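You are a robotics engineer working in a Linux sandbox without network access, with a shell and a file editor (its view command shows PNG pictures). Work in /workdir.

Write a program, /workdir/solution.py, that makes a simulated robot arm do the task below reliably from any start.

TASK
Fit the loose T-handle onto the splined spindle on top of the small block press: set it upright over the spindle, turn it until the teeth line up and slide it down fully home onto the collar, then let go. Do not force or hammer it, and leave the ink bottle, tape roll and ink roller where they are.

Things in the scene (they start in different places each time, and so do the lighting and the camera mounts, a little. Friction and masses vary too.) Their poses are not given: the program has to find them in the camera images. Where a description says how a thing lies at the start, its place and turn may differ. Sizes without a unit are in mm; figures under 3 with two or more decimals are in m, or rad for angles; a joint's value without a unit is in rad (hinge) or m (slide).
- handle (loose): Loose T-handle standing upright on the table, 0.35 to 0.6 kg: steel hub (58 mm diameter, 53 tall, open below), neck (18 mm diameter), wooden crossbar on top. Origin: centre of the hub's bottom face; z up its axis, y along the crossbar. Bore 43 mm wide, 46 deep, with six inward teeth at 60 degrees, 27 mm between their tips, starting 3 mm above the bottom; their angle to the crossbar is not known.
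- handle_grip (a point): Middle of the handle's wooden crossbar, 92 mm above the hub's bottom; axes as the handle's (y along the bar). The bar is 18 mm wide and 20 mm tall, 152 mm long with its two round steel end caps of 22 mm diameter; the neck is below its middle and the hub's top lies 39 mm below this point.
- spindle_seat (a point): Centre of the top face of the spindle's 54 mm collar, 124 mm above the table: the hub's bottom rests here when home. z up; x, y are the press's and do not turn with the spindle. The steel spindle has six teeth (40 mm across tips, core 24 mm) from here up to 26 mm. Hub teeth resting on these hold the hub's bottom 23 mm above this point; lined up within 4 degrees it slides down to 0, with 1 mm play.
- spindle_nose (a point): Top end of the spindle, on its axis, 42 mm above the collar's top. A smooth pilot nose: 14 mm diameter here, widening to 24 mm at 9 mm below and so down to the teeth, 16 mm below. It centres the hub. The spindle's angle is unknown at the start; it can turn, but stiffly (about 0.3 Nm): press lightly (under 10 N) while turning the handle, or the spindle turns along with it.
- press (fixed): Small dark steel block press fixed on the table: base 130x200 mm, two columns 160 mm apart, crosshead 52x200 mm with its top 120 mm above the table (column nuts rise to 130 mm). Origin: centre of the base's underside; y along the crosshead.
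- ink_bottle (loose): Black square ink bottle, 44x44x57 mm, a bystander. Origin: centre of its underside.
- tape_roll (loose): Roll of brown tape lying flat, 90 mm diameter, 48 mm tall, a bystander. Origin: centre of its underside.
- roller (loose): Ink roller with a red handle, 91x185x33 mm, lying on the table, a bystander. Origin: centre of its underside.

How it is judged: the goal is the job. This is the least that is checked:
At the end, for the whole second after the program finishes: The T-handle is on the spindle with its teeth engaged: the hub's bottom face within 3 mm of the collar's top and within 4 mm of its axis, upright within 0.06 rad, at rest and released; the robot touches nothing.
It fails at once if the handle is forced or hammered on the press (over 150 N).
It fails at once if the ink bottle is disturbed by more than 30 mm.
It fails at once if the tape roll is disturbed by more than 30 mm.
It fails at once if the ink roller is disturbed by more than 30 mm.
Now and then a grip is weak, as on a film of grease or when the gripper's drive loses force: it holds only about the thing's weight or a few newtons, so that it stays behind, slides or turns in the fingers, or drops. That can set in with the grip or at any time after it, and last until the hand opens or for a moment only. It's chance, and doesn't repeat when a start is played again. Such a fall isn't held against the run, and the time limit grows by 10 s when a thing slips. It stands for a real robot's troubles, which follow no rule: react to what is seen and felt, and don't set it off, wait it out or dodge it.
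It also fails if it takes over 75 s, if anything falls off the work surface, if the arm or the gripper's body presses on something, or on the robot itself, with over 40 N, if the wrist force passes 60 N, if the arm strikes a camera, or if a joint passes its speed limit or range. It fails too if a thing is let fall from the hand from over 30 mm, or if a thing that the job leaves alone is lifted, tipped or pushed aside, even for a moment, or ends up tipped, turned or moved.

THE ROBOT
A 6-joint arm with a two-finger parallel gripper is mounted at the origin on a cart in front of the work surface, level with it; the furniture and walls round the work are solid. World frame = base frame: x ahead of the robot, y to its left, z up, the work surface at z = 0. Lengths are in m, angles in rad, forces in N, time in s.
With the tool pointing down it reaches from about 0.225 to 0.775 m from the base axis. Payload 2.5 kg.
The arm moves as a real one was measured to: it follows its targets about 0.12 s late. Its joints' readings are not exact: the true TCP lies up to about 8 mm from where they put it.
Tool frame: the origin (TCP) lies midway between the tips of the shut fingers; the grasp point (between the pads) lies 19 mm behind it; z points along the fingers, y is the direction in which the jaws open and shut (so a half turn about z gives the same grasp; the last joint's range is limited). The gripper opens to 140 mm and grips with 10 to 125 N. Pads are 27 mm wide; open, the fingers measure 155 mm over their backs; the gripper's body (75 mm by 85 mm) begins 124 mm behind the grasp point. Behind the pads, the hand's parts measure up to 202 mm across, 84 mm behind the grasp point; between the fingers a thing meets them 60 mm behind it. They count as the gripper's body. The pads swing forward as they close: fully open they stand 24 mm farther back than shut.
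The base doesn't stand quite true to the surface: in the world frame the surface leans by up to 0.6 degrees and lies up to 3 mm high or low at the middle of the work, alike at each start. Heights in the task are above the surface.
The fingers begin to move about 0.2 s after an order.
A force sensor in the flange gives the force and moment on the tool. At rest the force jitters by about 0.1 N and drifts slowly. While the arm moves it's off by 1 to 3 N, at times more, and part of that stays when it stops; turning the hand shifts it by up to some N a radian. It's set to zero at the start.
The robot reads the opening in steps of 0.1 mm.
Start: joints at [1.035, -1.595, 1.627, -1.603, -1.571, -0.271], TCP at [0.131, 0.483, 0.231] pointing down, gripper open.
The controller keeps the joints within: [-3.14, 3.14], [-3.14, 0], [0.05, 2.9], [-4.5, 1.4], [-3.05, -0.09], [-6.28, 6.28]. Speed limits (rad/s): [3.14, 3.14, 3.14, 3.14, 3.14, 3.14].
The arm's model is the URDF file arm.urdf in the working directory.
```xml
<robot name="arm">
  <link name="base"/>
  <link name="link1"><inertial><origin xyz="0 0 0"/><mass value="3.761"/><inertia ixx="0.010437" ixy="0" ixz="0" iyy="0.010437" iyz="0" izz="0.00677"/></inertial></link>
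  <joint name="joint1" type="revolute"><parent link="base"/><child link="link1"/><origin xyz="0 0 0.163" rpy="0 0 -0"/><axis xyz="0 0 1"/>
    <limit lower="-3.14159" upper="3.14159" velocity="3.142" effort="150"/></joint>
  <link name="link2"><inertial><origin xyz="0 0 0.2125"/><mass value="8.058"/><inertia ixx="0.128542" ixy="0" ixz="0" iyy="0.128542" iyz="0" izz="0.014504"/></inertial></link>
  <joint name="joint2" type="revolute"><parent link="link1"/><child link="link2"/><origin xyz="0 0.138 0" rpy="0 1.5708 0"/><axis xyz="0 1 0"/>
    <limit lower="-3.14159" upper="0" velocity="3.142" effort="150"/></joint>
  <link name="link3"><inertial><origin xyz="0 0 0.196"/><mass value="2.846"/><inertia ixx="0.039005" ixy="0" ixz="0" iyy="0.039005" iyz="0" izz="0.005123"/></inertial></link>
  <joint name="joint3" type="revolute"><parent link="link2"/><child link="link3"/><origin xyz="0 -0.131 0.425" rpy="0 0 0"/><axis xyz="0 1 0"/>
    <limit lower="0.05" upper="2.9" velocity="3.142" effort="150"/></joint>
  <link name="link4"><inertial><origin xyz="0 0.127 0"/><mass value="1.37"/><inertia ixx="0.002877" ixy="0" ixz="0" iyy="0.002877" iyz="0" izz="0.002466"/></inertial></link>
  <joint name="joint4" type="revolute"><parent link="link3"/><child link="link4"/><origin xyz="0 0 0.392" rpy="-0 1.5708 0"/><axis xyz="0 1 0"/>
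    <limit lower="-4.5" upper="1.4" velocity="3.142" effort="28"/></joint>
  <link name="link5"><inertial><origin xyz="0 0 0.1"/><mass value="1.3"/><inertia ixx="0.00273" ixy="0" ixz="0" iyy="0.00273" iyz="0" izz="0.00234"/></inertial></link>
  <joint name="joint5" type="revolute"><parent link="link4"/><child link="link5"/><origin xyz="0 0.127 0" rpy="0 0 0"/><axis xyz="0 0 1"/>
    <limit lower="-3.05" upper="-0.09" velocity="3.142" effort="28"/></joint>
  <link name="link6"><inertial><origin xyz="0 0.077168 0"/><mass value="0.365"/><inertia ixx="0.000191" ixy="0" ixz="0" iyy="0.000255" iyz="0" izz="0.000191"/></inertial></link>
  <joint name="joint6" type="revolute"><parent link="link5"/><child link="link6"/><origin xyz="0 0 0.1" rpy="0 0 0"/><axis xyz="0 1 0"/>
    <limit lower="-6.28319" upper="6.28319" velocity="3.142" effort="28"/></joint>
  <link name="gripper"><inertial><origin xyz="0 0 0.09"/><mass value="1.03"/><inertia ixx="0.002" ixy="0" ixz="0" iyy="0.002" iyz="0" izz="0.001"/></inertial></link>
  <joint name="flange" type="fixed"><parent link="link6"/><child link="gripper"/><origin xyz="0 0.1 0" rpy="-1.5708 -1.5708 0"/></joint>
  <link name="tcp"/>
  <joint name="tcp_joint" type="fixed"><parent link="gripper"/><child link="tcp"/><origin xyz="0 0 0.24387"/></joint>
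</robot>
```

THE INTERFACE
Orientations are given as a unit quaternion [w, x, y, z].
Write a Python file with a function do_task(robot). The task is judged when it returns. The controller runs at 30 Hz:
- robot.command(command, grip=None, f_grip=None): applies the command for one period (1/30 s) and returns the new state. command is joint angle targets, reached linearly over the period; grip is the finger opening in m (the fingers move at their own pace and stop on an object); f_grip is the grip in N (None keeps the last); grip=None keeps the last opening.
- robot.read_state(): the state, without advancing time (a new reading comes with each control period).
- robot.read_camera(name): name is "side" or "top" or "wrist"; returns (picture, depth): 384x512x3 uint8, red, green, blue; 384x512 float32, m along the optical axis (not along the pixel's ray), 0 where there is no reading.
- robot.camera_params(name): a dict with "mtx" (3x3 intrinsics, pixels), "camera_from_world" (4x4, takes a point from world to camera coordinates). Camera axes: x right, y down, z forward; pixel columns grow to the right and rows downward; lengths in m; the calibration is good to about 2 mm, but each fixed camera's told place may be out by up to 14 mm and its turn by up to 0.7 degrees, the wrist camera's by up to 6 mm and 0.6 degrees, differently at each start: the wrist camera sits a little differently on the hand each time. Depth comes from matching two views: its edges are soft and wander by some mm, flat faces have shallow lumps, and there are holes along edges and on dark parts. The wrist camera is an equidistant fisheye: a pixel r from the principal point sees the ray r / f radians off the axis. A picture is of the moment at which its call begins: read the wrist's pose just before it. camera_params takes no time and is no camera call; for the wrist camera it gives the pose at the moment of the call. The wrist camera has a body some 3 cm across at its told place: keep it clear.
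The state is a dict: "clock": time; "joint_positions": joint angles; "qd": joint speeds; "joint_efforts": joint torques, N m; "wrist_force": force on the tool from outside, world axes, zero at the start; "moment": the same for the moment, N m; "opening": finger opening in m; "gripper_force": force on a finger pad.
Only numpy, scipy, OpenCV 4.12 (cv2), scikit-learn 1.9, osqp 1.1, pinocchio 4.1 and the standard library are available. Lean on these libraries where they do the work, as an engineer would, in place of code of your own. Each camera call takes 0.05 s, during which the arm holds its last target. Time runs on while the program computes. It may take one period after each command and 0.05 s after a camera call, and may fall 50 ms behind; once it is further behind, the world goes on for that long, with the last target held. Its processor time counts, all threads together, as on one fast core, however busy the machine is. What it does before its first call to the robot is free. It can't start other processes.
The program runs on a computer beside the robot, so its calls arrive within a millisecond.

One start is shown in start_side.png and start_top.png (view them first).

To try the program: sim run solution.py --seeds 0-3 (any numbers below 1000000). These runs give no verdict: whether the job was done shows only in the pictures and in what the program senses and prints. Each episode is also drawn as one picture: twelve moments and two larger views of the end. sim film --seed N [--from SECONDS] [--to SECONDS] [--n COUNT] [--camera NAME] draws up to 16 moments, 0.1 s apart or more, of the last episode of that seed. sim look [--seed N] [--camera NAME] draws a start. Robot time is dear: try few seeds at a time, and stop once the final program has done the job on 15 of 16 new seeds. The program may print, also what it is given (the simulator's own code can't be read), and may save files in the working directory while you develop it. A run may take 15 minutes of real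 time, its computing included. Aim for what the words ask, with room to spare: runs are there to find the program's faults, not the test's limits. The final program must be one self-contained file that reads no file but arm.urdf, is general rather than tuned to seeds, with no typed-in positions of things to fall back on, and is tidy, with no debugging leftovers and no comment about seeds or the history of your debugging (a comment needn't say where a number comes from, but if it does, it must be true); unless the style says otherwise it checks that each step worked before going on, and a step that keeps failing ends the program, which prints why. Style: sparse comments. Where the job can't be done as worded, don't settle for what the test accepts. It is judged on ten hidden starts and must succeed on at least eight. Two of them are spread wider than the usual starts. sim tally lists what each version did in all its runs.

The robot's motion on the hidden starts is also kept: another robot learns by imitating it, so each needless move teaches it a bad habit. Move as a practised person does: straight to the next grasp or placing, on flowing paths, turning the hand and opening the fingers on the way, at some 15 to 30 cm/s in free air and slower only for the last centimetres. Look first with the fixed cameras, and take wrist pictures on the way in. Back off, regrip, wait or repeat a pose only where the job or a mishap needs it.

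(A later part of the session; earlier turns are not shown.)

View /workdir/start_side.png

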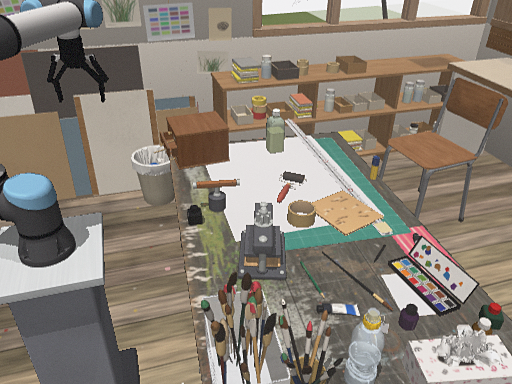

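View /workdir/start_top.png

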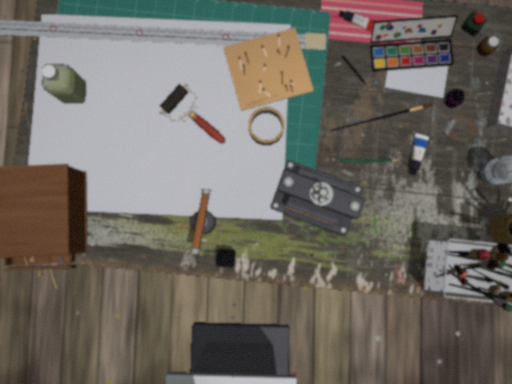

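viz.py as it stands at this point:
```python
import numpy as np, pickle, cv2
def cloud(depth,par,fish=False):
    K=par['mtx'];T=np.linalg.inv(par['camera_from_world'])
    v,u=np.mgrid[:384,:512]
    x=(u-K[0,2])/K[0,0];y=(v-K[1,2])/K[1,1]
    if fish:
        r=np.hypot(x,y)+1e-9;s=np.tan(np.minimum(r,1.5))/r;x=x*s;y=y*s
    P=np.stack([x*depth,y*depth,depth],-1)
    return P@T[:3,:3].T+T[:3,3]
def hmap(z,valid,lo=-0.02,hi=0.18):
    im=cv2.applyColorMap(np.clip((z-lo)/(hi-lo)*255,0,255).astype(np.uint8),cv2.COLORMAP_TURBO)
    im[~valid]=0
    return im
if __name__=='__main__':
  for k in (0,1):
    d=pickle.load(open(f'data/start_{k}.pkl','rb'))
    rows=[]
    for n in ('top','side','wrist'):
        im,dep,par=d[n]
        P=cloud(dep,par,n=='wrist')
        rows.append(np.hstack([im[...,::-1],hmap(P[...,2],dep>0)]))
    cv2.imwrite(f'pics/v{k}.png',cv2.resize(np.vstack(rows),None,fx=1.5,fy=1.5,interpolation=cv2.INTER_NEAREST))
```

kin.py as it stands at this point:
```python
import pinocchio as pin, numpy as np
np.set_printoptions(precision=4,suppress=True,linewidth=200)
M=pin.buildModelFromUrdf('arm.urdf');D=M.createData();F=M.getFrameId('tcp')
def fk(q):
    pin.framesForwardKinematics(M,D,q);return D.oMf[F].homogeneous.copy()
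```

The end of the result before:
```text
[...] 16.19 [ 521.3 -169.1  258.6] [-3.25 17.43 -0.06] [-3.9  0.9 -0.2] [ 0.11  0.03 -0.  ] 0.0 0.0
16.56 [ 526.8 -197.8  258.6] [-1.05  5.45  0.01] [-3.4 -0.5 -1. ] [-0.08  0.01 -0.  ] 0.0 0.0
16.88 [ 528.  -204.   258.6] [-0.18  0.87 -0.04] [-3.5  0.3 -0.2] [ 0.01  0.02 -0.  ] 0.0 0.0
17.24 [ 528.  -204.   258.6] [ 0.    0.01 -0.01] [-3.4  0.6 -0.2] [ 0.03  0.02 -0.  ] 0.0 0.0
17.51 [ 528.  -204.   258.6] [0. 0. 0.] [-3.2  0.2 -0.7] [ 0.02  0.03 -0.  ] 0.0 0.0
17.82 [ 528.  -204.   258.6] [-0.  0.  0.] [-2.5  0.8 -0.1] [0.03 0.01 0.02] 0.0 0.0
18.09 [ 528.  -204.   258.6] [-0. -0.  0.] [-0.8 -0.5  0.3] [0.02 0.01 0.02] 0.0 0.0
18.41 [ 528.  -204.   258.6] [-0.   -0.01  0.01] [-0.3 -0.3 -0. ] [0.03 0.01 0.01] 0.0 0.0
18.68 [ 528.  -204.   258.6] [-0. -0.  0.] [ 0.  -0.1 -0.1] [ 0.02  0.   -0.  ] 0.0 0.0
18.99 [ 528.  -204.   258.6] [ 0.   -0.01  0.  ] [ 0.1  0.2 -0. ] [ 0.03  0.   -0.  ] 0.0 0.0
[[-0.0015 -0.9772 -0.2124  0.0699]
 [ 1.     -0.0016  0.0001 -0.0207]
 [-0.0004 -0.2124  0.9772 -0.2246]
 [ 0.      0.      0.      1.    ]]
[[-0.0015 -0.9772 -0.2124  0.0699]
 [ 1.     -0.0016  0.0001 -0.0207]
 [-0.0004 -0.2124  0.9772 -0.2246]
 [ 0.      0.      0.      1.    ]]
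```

```bash
cd /workdir; python3 - <<'E'
import numpy as np,pickle,cv2
from viz import *
rows=[]
for k,i,lo,hi in ((1,8,0.04,0.12),(1,12,0.04,0.12),(0,20,0.22,0.32),(1,31,0.09,0.18),(0,5,0.09,0.18),(1,28,0.09,0.18)):
    L=pickle.load(open(f'data/probe_{k}.pkl','rb'))
    tag,st,par,im,d=L['pic'][i]
    P=cloud(d,par,True)
    sl={ (0,5):np.s_[10:170,60:260],(1,28):np.s_[90:250,312:512],(1,31):np.s_[100:260,240:440]}.get((k,i),np.s_[120:280,180:380])
    rows.append(cv2.resize(np.vstack([im[...,::-1][sl],hmap(P[...,2],d>0,lo,hi)[sl]]),None,fx=3,fy=3,interpolation=cv2.INTER_NEAREST))
cv2.imwrite('pics/z.png',np.vstack([np.hstack(rows[:3]),np.hstack(rows[3:])]))
E
```

View /workdir/pics/z.png

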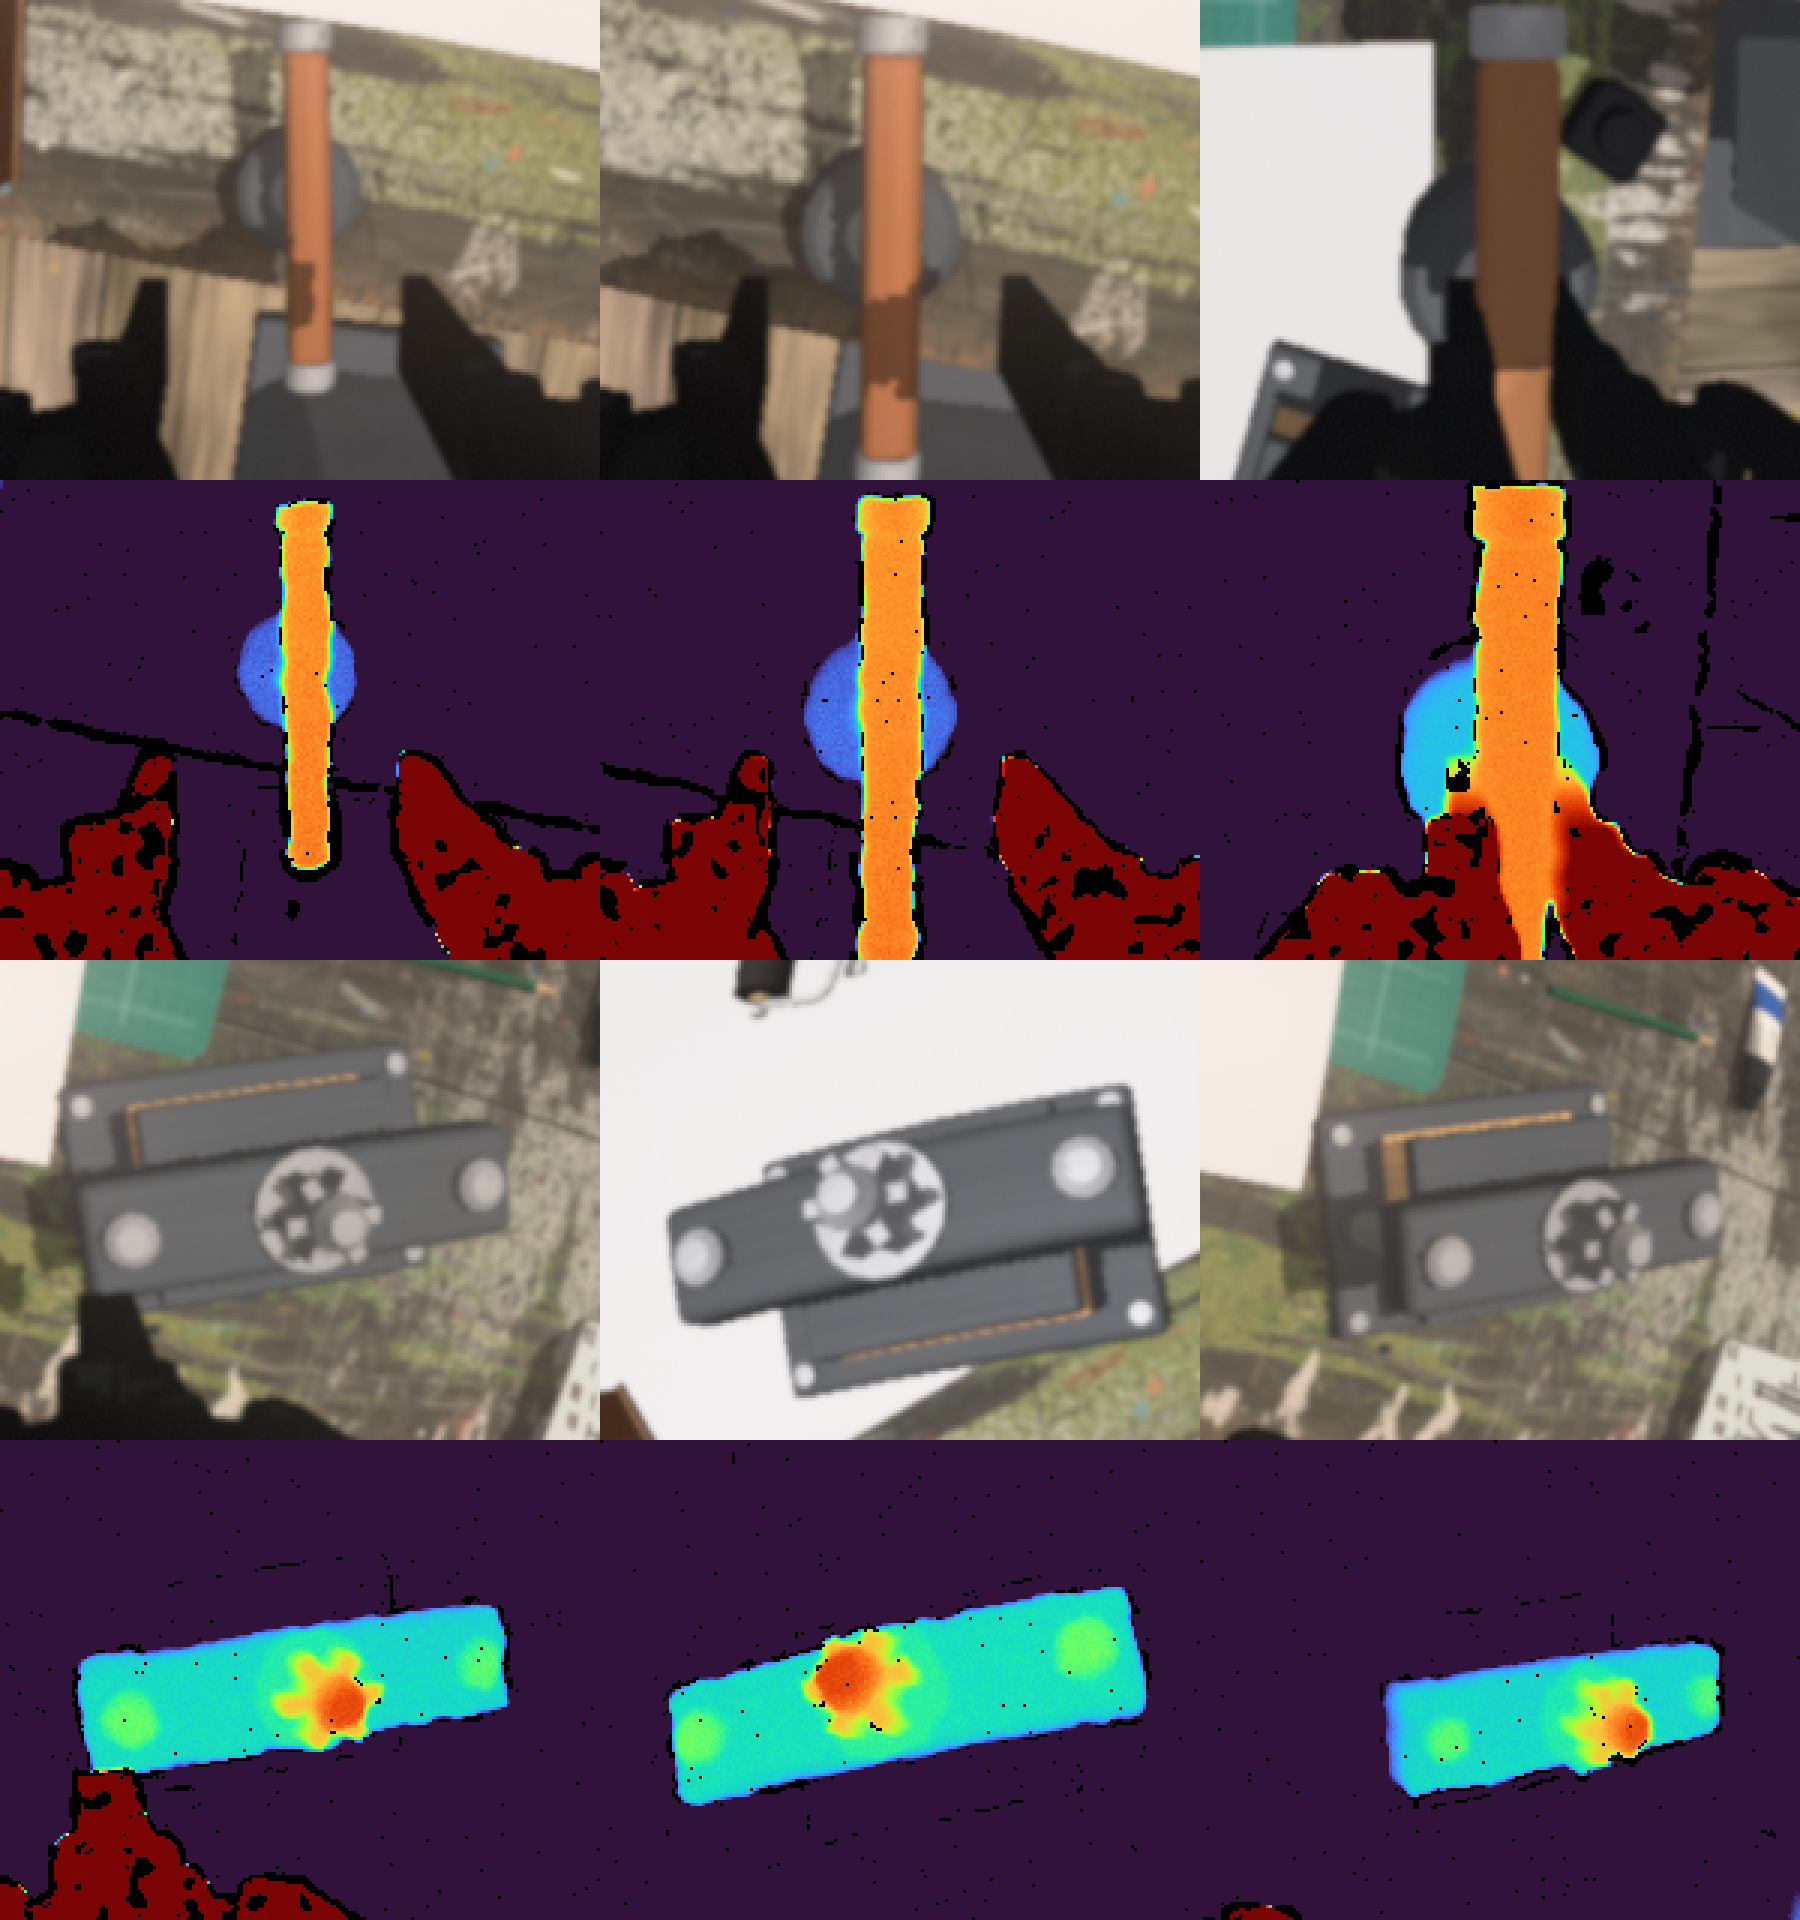

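```bash
cd /workdir; cat > t_cal.py <<'E'
import pickle,cv2
from kin import *
from viz import *
from scipy.optimize import least_squares
def project(P,K):
    r=np.hypot(P[...,0],P[...,1])+1e-12;a=np.arctan2(r,P[...,2])/r
    return P[...,:2]*a[...,None]*K[0,0]+K[:2,2]
def calib(im,d,par,st):
    T=par['camera_from_world']@fk(st['joint_positions']);K=par['mtx']
    tips=np.array([[.0135,s*st['opening']/2,-.024] for s in(-1,1)])
    pc=lambda o:project((tips-o)@T[:3,:3].T+T[:3,3],K)
    seen=[];crops=[]
    for (u,v),s in zip(pc(np.zeros(3)).round().astype(int),(1,-1)):
        w=np.s_[v-22:v+23,u-22:u+23]
        g=im[w].max(2).astype(np.float32)
        near=cv2.dilate(((d[w]>0)&(d[w]<.25)).astype(np.uint8),np.ones((9,9)))>0
        lo=np.median(g[(d[w]>0)&(d[w]<.25)]);hi=np.median(g[~near])
        m=(g<lo+0.35*(hi-lo))&near
        m=cv2.morphologyEx(m.astype(np.uint8),cv2.MORPH_OPEN,np.ones((3,3)))
        r,c=np.nonzero(m);top=r.min()
        edge=(c[r<top+8]*s).max()*s
        seen.append([u-22+edge+s*.5,v-22+top-.5])
        cr=cv2.resize(im[w][...,::-1],None,fx=4,fy=4,interpolation=0);cv2.circle(cr,(int((edge+s*.5+.5)*4),int(top*4)),3,(0,0,255));crops.append(cr)
    r=least_squares(lambda o:(pc(o)-seen).ravel(),np.zeros(3))
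    return r.x,r.fun,np.hstack(crops)
if __name__=='__main__':
    O=[];C=[]
    for k in range(16):
        d=pickle.load(open(f'data/start_{k}.pkl','rb'))
        o,f,c=calib(*d['wrist'],d['state']);O.append(o);C.append(c)
        P=cloud(d['wrist'][1],d['wrist'][2],True)[d['wrist'][1]>0];T=fk(d['state']['joint_positions']);P=(P-T[:3,3])@T[:3,:3]
        f1=P[(P[:,2]<-.04)&(P[:,2]>-.055)&(np.abs(P[:,1])<.085)&(np.abs(P[:,0])<.03)]
        print(k,(o*1000).round(1),f.round(1),[np.percentile(f1[f1[:,1]*s>0][:,:2]+o[:2],[50,90],axis=0).ravel()*1000 for s in(-1,1)])
    print(np.mean(O,0)*1000,np.std(O,0)*1000)
    cv2.imwrite('pics/cal.png',np.vstack([np.hstack(C[i*4:i*4+4]) for i in range(4)]))
E
python3 t_cal.py
cat > t_sp.py <<'E'
from t_cal import *
for k,idx in((1,range(26,40)),(0,(4,5,6))):
    L=pickle.load(open(f'data/probe_{k}.pkl','rb'))
    _,st,par,im,d=L['pic'][0];o=calib(im,d,par,st)[0];print(o)
    for i in idx:
        _,st,par,im,d=L['pic'][i];T=fk(st['joint_positions'])
        P=cloud(d,par,True)[d>0]+T[:3,:3]@o
        P=P[(np.linalg.norm(P[:,:2]-L['p'][1],axis=1)<.13)&(P[:,2]>.1)&(P[:,2]<.18)]
        top=np.median(P[:,2]);Q=P[P[:,2]>top-.005];c,wh,a=cv2.minAreaRect(Q[:,:2].astype(np.float32))
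        out=[]
        for h in(.025,.035,.041):
            N=P[P[:,2]>top+h];out.append((N[:,:2].mean(0)*1000).round(1) if len(N) else None)
        print(i,(T[:3,3]*1000).round(),round(top*1000,1),(np.array(c)*1000).round(1),(np.array(wh)*1000).round(),*out,len(N),round((np.sort(P[:,2])[-15]-top)*1000,1))
# linkage shape
L=pickle.load(open('data/probe_1.pkl','rb'))
for i in (0,3,16):
    _,st,par,im,d=L['pic'][i];T=fk(st['joint_positions']);P=(cloud(d,par,True)[(d>0)&(im.max(2)<45)]-T[:3,3])@T[:3,:3]
    print(st['opening'],[(z,round(np.percentile(-P[(np.abs(P[:,2]*1000+z)<5)&(np.abs(P[:,0])<.04),1],99)*1000)) for z in range(30,150,10)])
# dynamics
q=np.array([s[0] for s in L['st']]);t=np.array([s[1]['clock'] for s in L['st']]);m=np.array([s[1]['joint_positions'] for s in L['st']])
tt=np.arange(t[0],t[90],.001);kt=np.ravel(np.c_[t[1:]-1/30+1e-6,t[1:]]);kq=np.ravel(np.c_[q[:-1,0],q[1:,0]])
from scipy import signal
def sim(x):
    u=np.interp(tt-x[0],kt,kq);_,y,_=signal.lsim(([1],[x[1]*x[2],x[1],1]),u-u[0],tt-tt[0]);return np.interp(t[:90],tt,y+u[0])-m[:90,0]
r=least_squares(sim,[.06,.06,.01]);print(r.x,r.fun.std())
E
python3 t_sp.py
```

View /workdir/pics/cal.png

```text
0 [3.8 5.1 2.3] [ 0. -1.  0.  1.] [array([  8.9996, -69.8206,  14.06  , -68.8817]), array([ 4.3652, 70.4579, 13.8542, 71.8335])]
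1 [ 4.6 -0.2  3.4] [ 0.  -0.3  0.   0.3] [array([  5.2462, -69.2787,  14.3114, -68.6564]), array([ 4.3361, 70.1102, 14.0768, 72.6271])]
2 [ 6.  -0.4  1.4] [-0.   0.7 -0.  -0.7] [array([  9.3409, -70.669 ,  14.301 , -70.0989]), array([ 1.885 , 70.4221, 13.4142, 73.5873])]
3 [1.3 0.7 4.7] [ 0.  -0.4  0.   0.4] [array([  4.3183, -69.7804,  14.1356, -69.3448]), array([ 4.8976, 70.0621, 13.2878, 72.6777])]
4 [-3.1 -0.7  0.3] [-0.   0.9 -0.  -1. ] [array([  3.8863, -70.4226,  13.5183, -69.9495]), array([ 2.1909, 70.519 , 12.6377, 72.5271])]
5 [ 0.   0.9 -2.9] [ 0.  -1.   0.   1.1] [array([  5.7633, -69.8051,  14.0901, -68.7934]), array([ 3.5999, 70.6858, 13.9282, 72.0805])]
6 [ 2.2 -1.1  6.5] [ 0.  -0.3  0.   0.3] [array([  6.2913, -70.0769,  14.2107, -69.6581]), array([ 2.4631, 70.2733, 13.3959, 72.7405])]
7 [1.3 2.2 4.5] [ 0.  -0.4  0.   0.5] [array([  3.4441, -70.1888,  12.6944, -69.6767]), array([ 3.5405, 70.9003, 13.3699, 73.3855])]
8 [ 0.7 -2.1  4. ] [ 0.  -0.4  0.   0.4] [array([  5.6811, -69.9023,  13.6058, -69.3999]), array([ 4.212 , 70.0529, 13.1314, 71.624 ])]
9 [3.  2.5 3.7] [-0.   0.6 -0.  -0.6] [array([  5.2567, -70.1835,  14.0271, -69.691 ]), array([ 1.8425, 70.5538, 13.0273, 72.9239])]
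10 [ 4.1  5.  -0. ] [ 0.  -0.5  0.   0.5] [array([  5.9679, -69.8299,  13.5073, -69.3662]), array([ 3.3128, 70.4981, 12.2982, 72.2324])]
11 [ 6.3 -1.7  0.5] [-0.   0.7 -0.  -0.7] [array([  6.9903, -70.0879,  14.1929, -69.661 ]), array([ 0.3452, 69.7767, 12.1894, 71.4011])]
12 [-0.3  1.6  6.5] [-0.  0. -0. -0.] [array([  2.1052, -69.6097,  13.7533, -68.6133]), array([ 2.44  , 70.1062, 13.3754, 72.7684])]
13 [ 1.4 -2.8  4.3] [-0.   0.6 -0.  -0.7] [array([  7.207 , -70.1082,  14.2693, -69.3836]), array([ 4.2439, 69.399 , 13.4498, 70.8882])]
14 [ 3.6 -0.2  3.1] [-0.   0.1 -0.  -0.1] [array([  5.2167, -69.435 ,  13.9142, -68.8597]), array([ 3.5968, 70.0478, 13.0645, 72.1474])]
15 [1.2 6.5 5. ] [-0.   0.4 -0.  -0.5] [array([  6.2417, -69.9203,  14.3077, -69.1868]), array([ 2.7302, 70.6632, 13.4852, 72.4255])]
[2.2695 0.9489 2.9477] [2.3892 2.6357 2.4721]
[0.0038 0.0051 0.0023]
26 [466. 123. 259.] 115.8 [ 535.6 -208.1] [ 52. 165.] [ 541.9 -218.9] [ 541.5 -220.8] [ 541.8 -220.8] 49 44.3
27 [475.  74. 259.] 115.7 [ 540.4 -224. ] [ 54. 200.] [ 541.6 -218.1] [ 541.2 -219.8] [ 541.4 -220.4] 65 45.0
28 [485.  21. 259.] 115.6 [ 539.4 -223.5] [ 55. 197.] [ 541.3 -218.9] [ 540.9 -220. ] [ 541.3 -221.4] 85 45.5
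29 [496. -33. 259.] 115.8 [ 496.7 -229.7] [139. 214.] [ 541.  -218.5] [ 539.8 -219.5] [ 540.2 -220.8] 122 45.9
30 [505. -83. 259.] 115.9 [ 484.  -218.4] [155. 240.] [ 540.7 -219.3] [ 539.9 -220.2] [ 539.4 -220. ] 131 46.3
31 [ 514. -127.  259.] 116.3 [ 513.4 -216.7] [151. 213.] [ 540.8 -219.6] [ 539.9 -219.8] [ 538.6 -219.9] 148 46.4
32 [ 520. -162.  259.] 116.4 [ 505.8 -217.7] [120. 225.] [ 540.9 -219.8] [ 540.6 -220.4] [ 539.2 -220.8] 171 46.2
33 [ 525. -186.  259.] 116.5 [ 504.6 -234.2] [127. 198.] [ 539.8 -220.6] [ 538.7 -220.8] [ 537. -221.] 212 47.3
34 [ 527. -199.  259.] 116.8 [ 510.3 -232.8] [115. 195.] [ 541.5 -221.7] [ 541.5 -221.3] [ 541.1 -221.4] 203 46.4
35 [ 528. -203.  259.] 116.8 [ 512.5 -232.3] [114. 195.] [ 542.6 -222.1] [ 542.2 -222.5] [ 541.9 -222.8] 215 46.3
36 [ 528. -204.  259.] 116.8 [ 499.7 -239.3] [142. 195.] [ 540.7 -222.2] [ 539.3 -222.9] [ 538.5 -223.6] 220 46.7
37 [ 528. -204.  259.] 116.7 [ 502.3 -237. ] [135. 195.] [ 541.8 -221.8] [ 540.7 -221.8] [ 540.3 -222.4] 210 46.8
38 [ 528. -204.  259.] 116.8 [ 505.2 -235.4] [126. 195.] [ 541.9 -220.7] [ 541.7 -221.4] [ 541.4 -222.2] 219 46.6
39 [ 528. -204.  259.] 116.9 [ 531.2 -217.4] [182. 124.] [ 542.2 -222.1] [ 541.4 -223.3] [ 540.2 -224.3] 172 55.8
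[ 0.0046 -0.0002  0.0034]
4 [326. 229. 226.] 113.1 [577.1 127.2] [108.  51.] None None None 0 10.6
5 [423. 102. 223.] 116.2 [593.8 165. ] [195.  52.] [590.9 163.1] [591.8 163.8] [592.3 164.8] 217 46.1
6 [496.   5. 221.] 117.7 [550.8 178.5] [197. 142.] [591.9 158.9] [592.  159.4] [592.6 159.8] 147 45.9
0.139997 [(30, 82), (40, 80), (50, 83), (60, 82), (70, 85), (80, 99), (90, 100), (100, 100), (110, 101), (120, 98), (130, 91), (140, 86)]
0.06006 [(30, 40), (40, 44), (50, 40), (60, 39), (70, 60), (80, 63), (90, 63), (100, 62), (110, 64), (120, 64), (130, 64), (140, 64)]
0.016874 [(30, 29), (40, 27), (50, 35), (60, 30), (70, 33), (80, 43), (90, 45), (100, 48), (110, 50), (120, 52), (130, 54), (140, 57)]
[0.0218 0.0906 0.0227] 2.4114409247221306e-05
```

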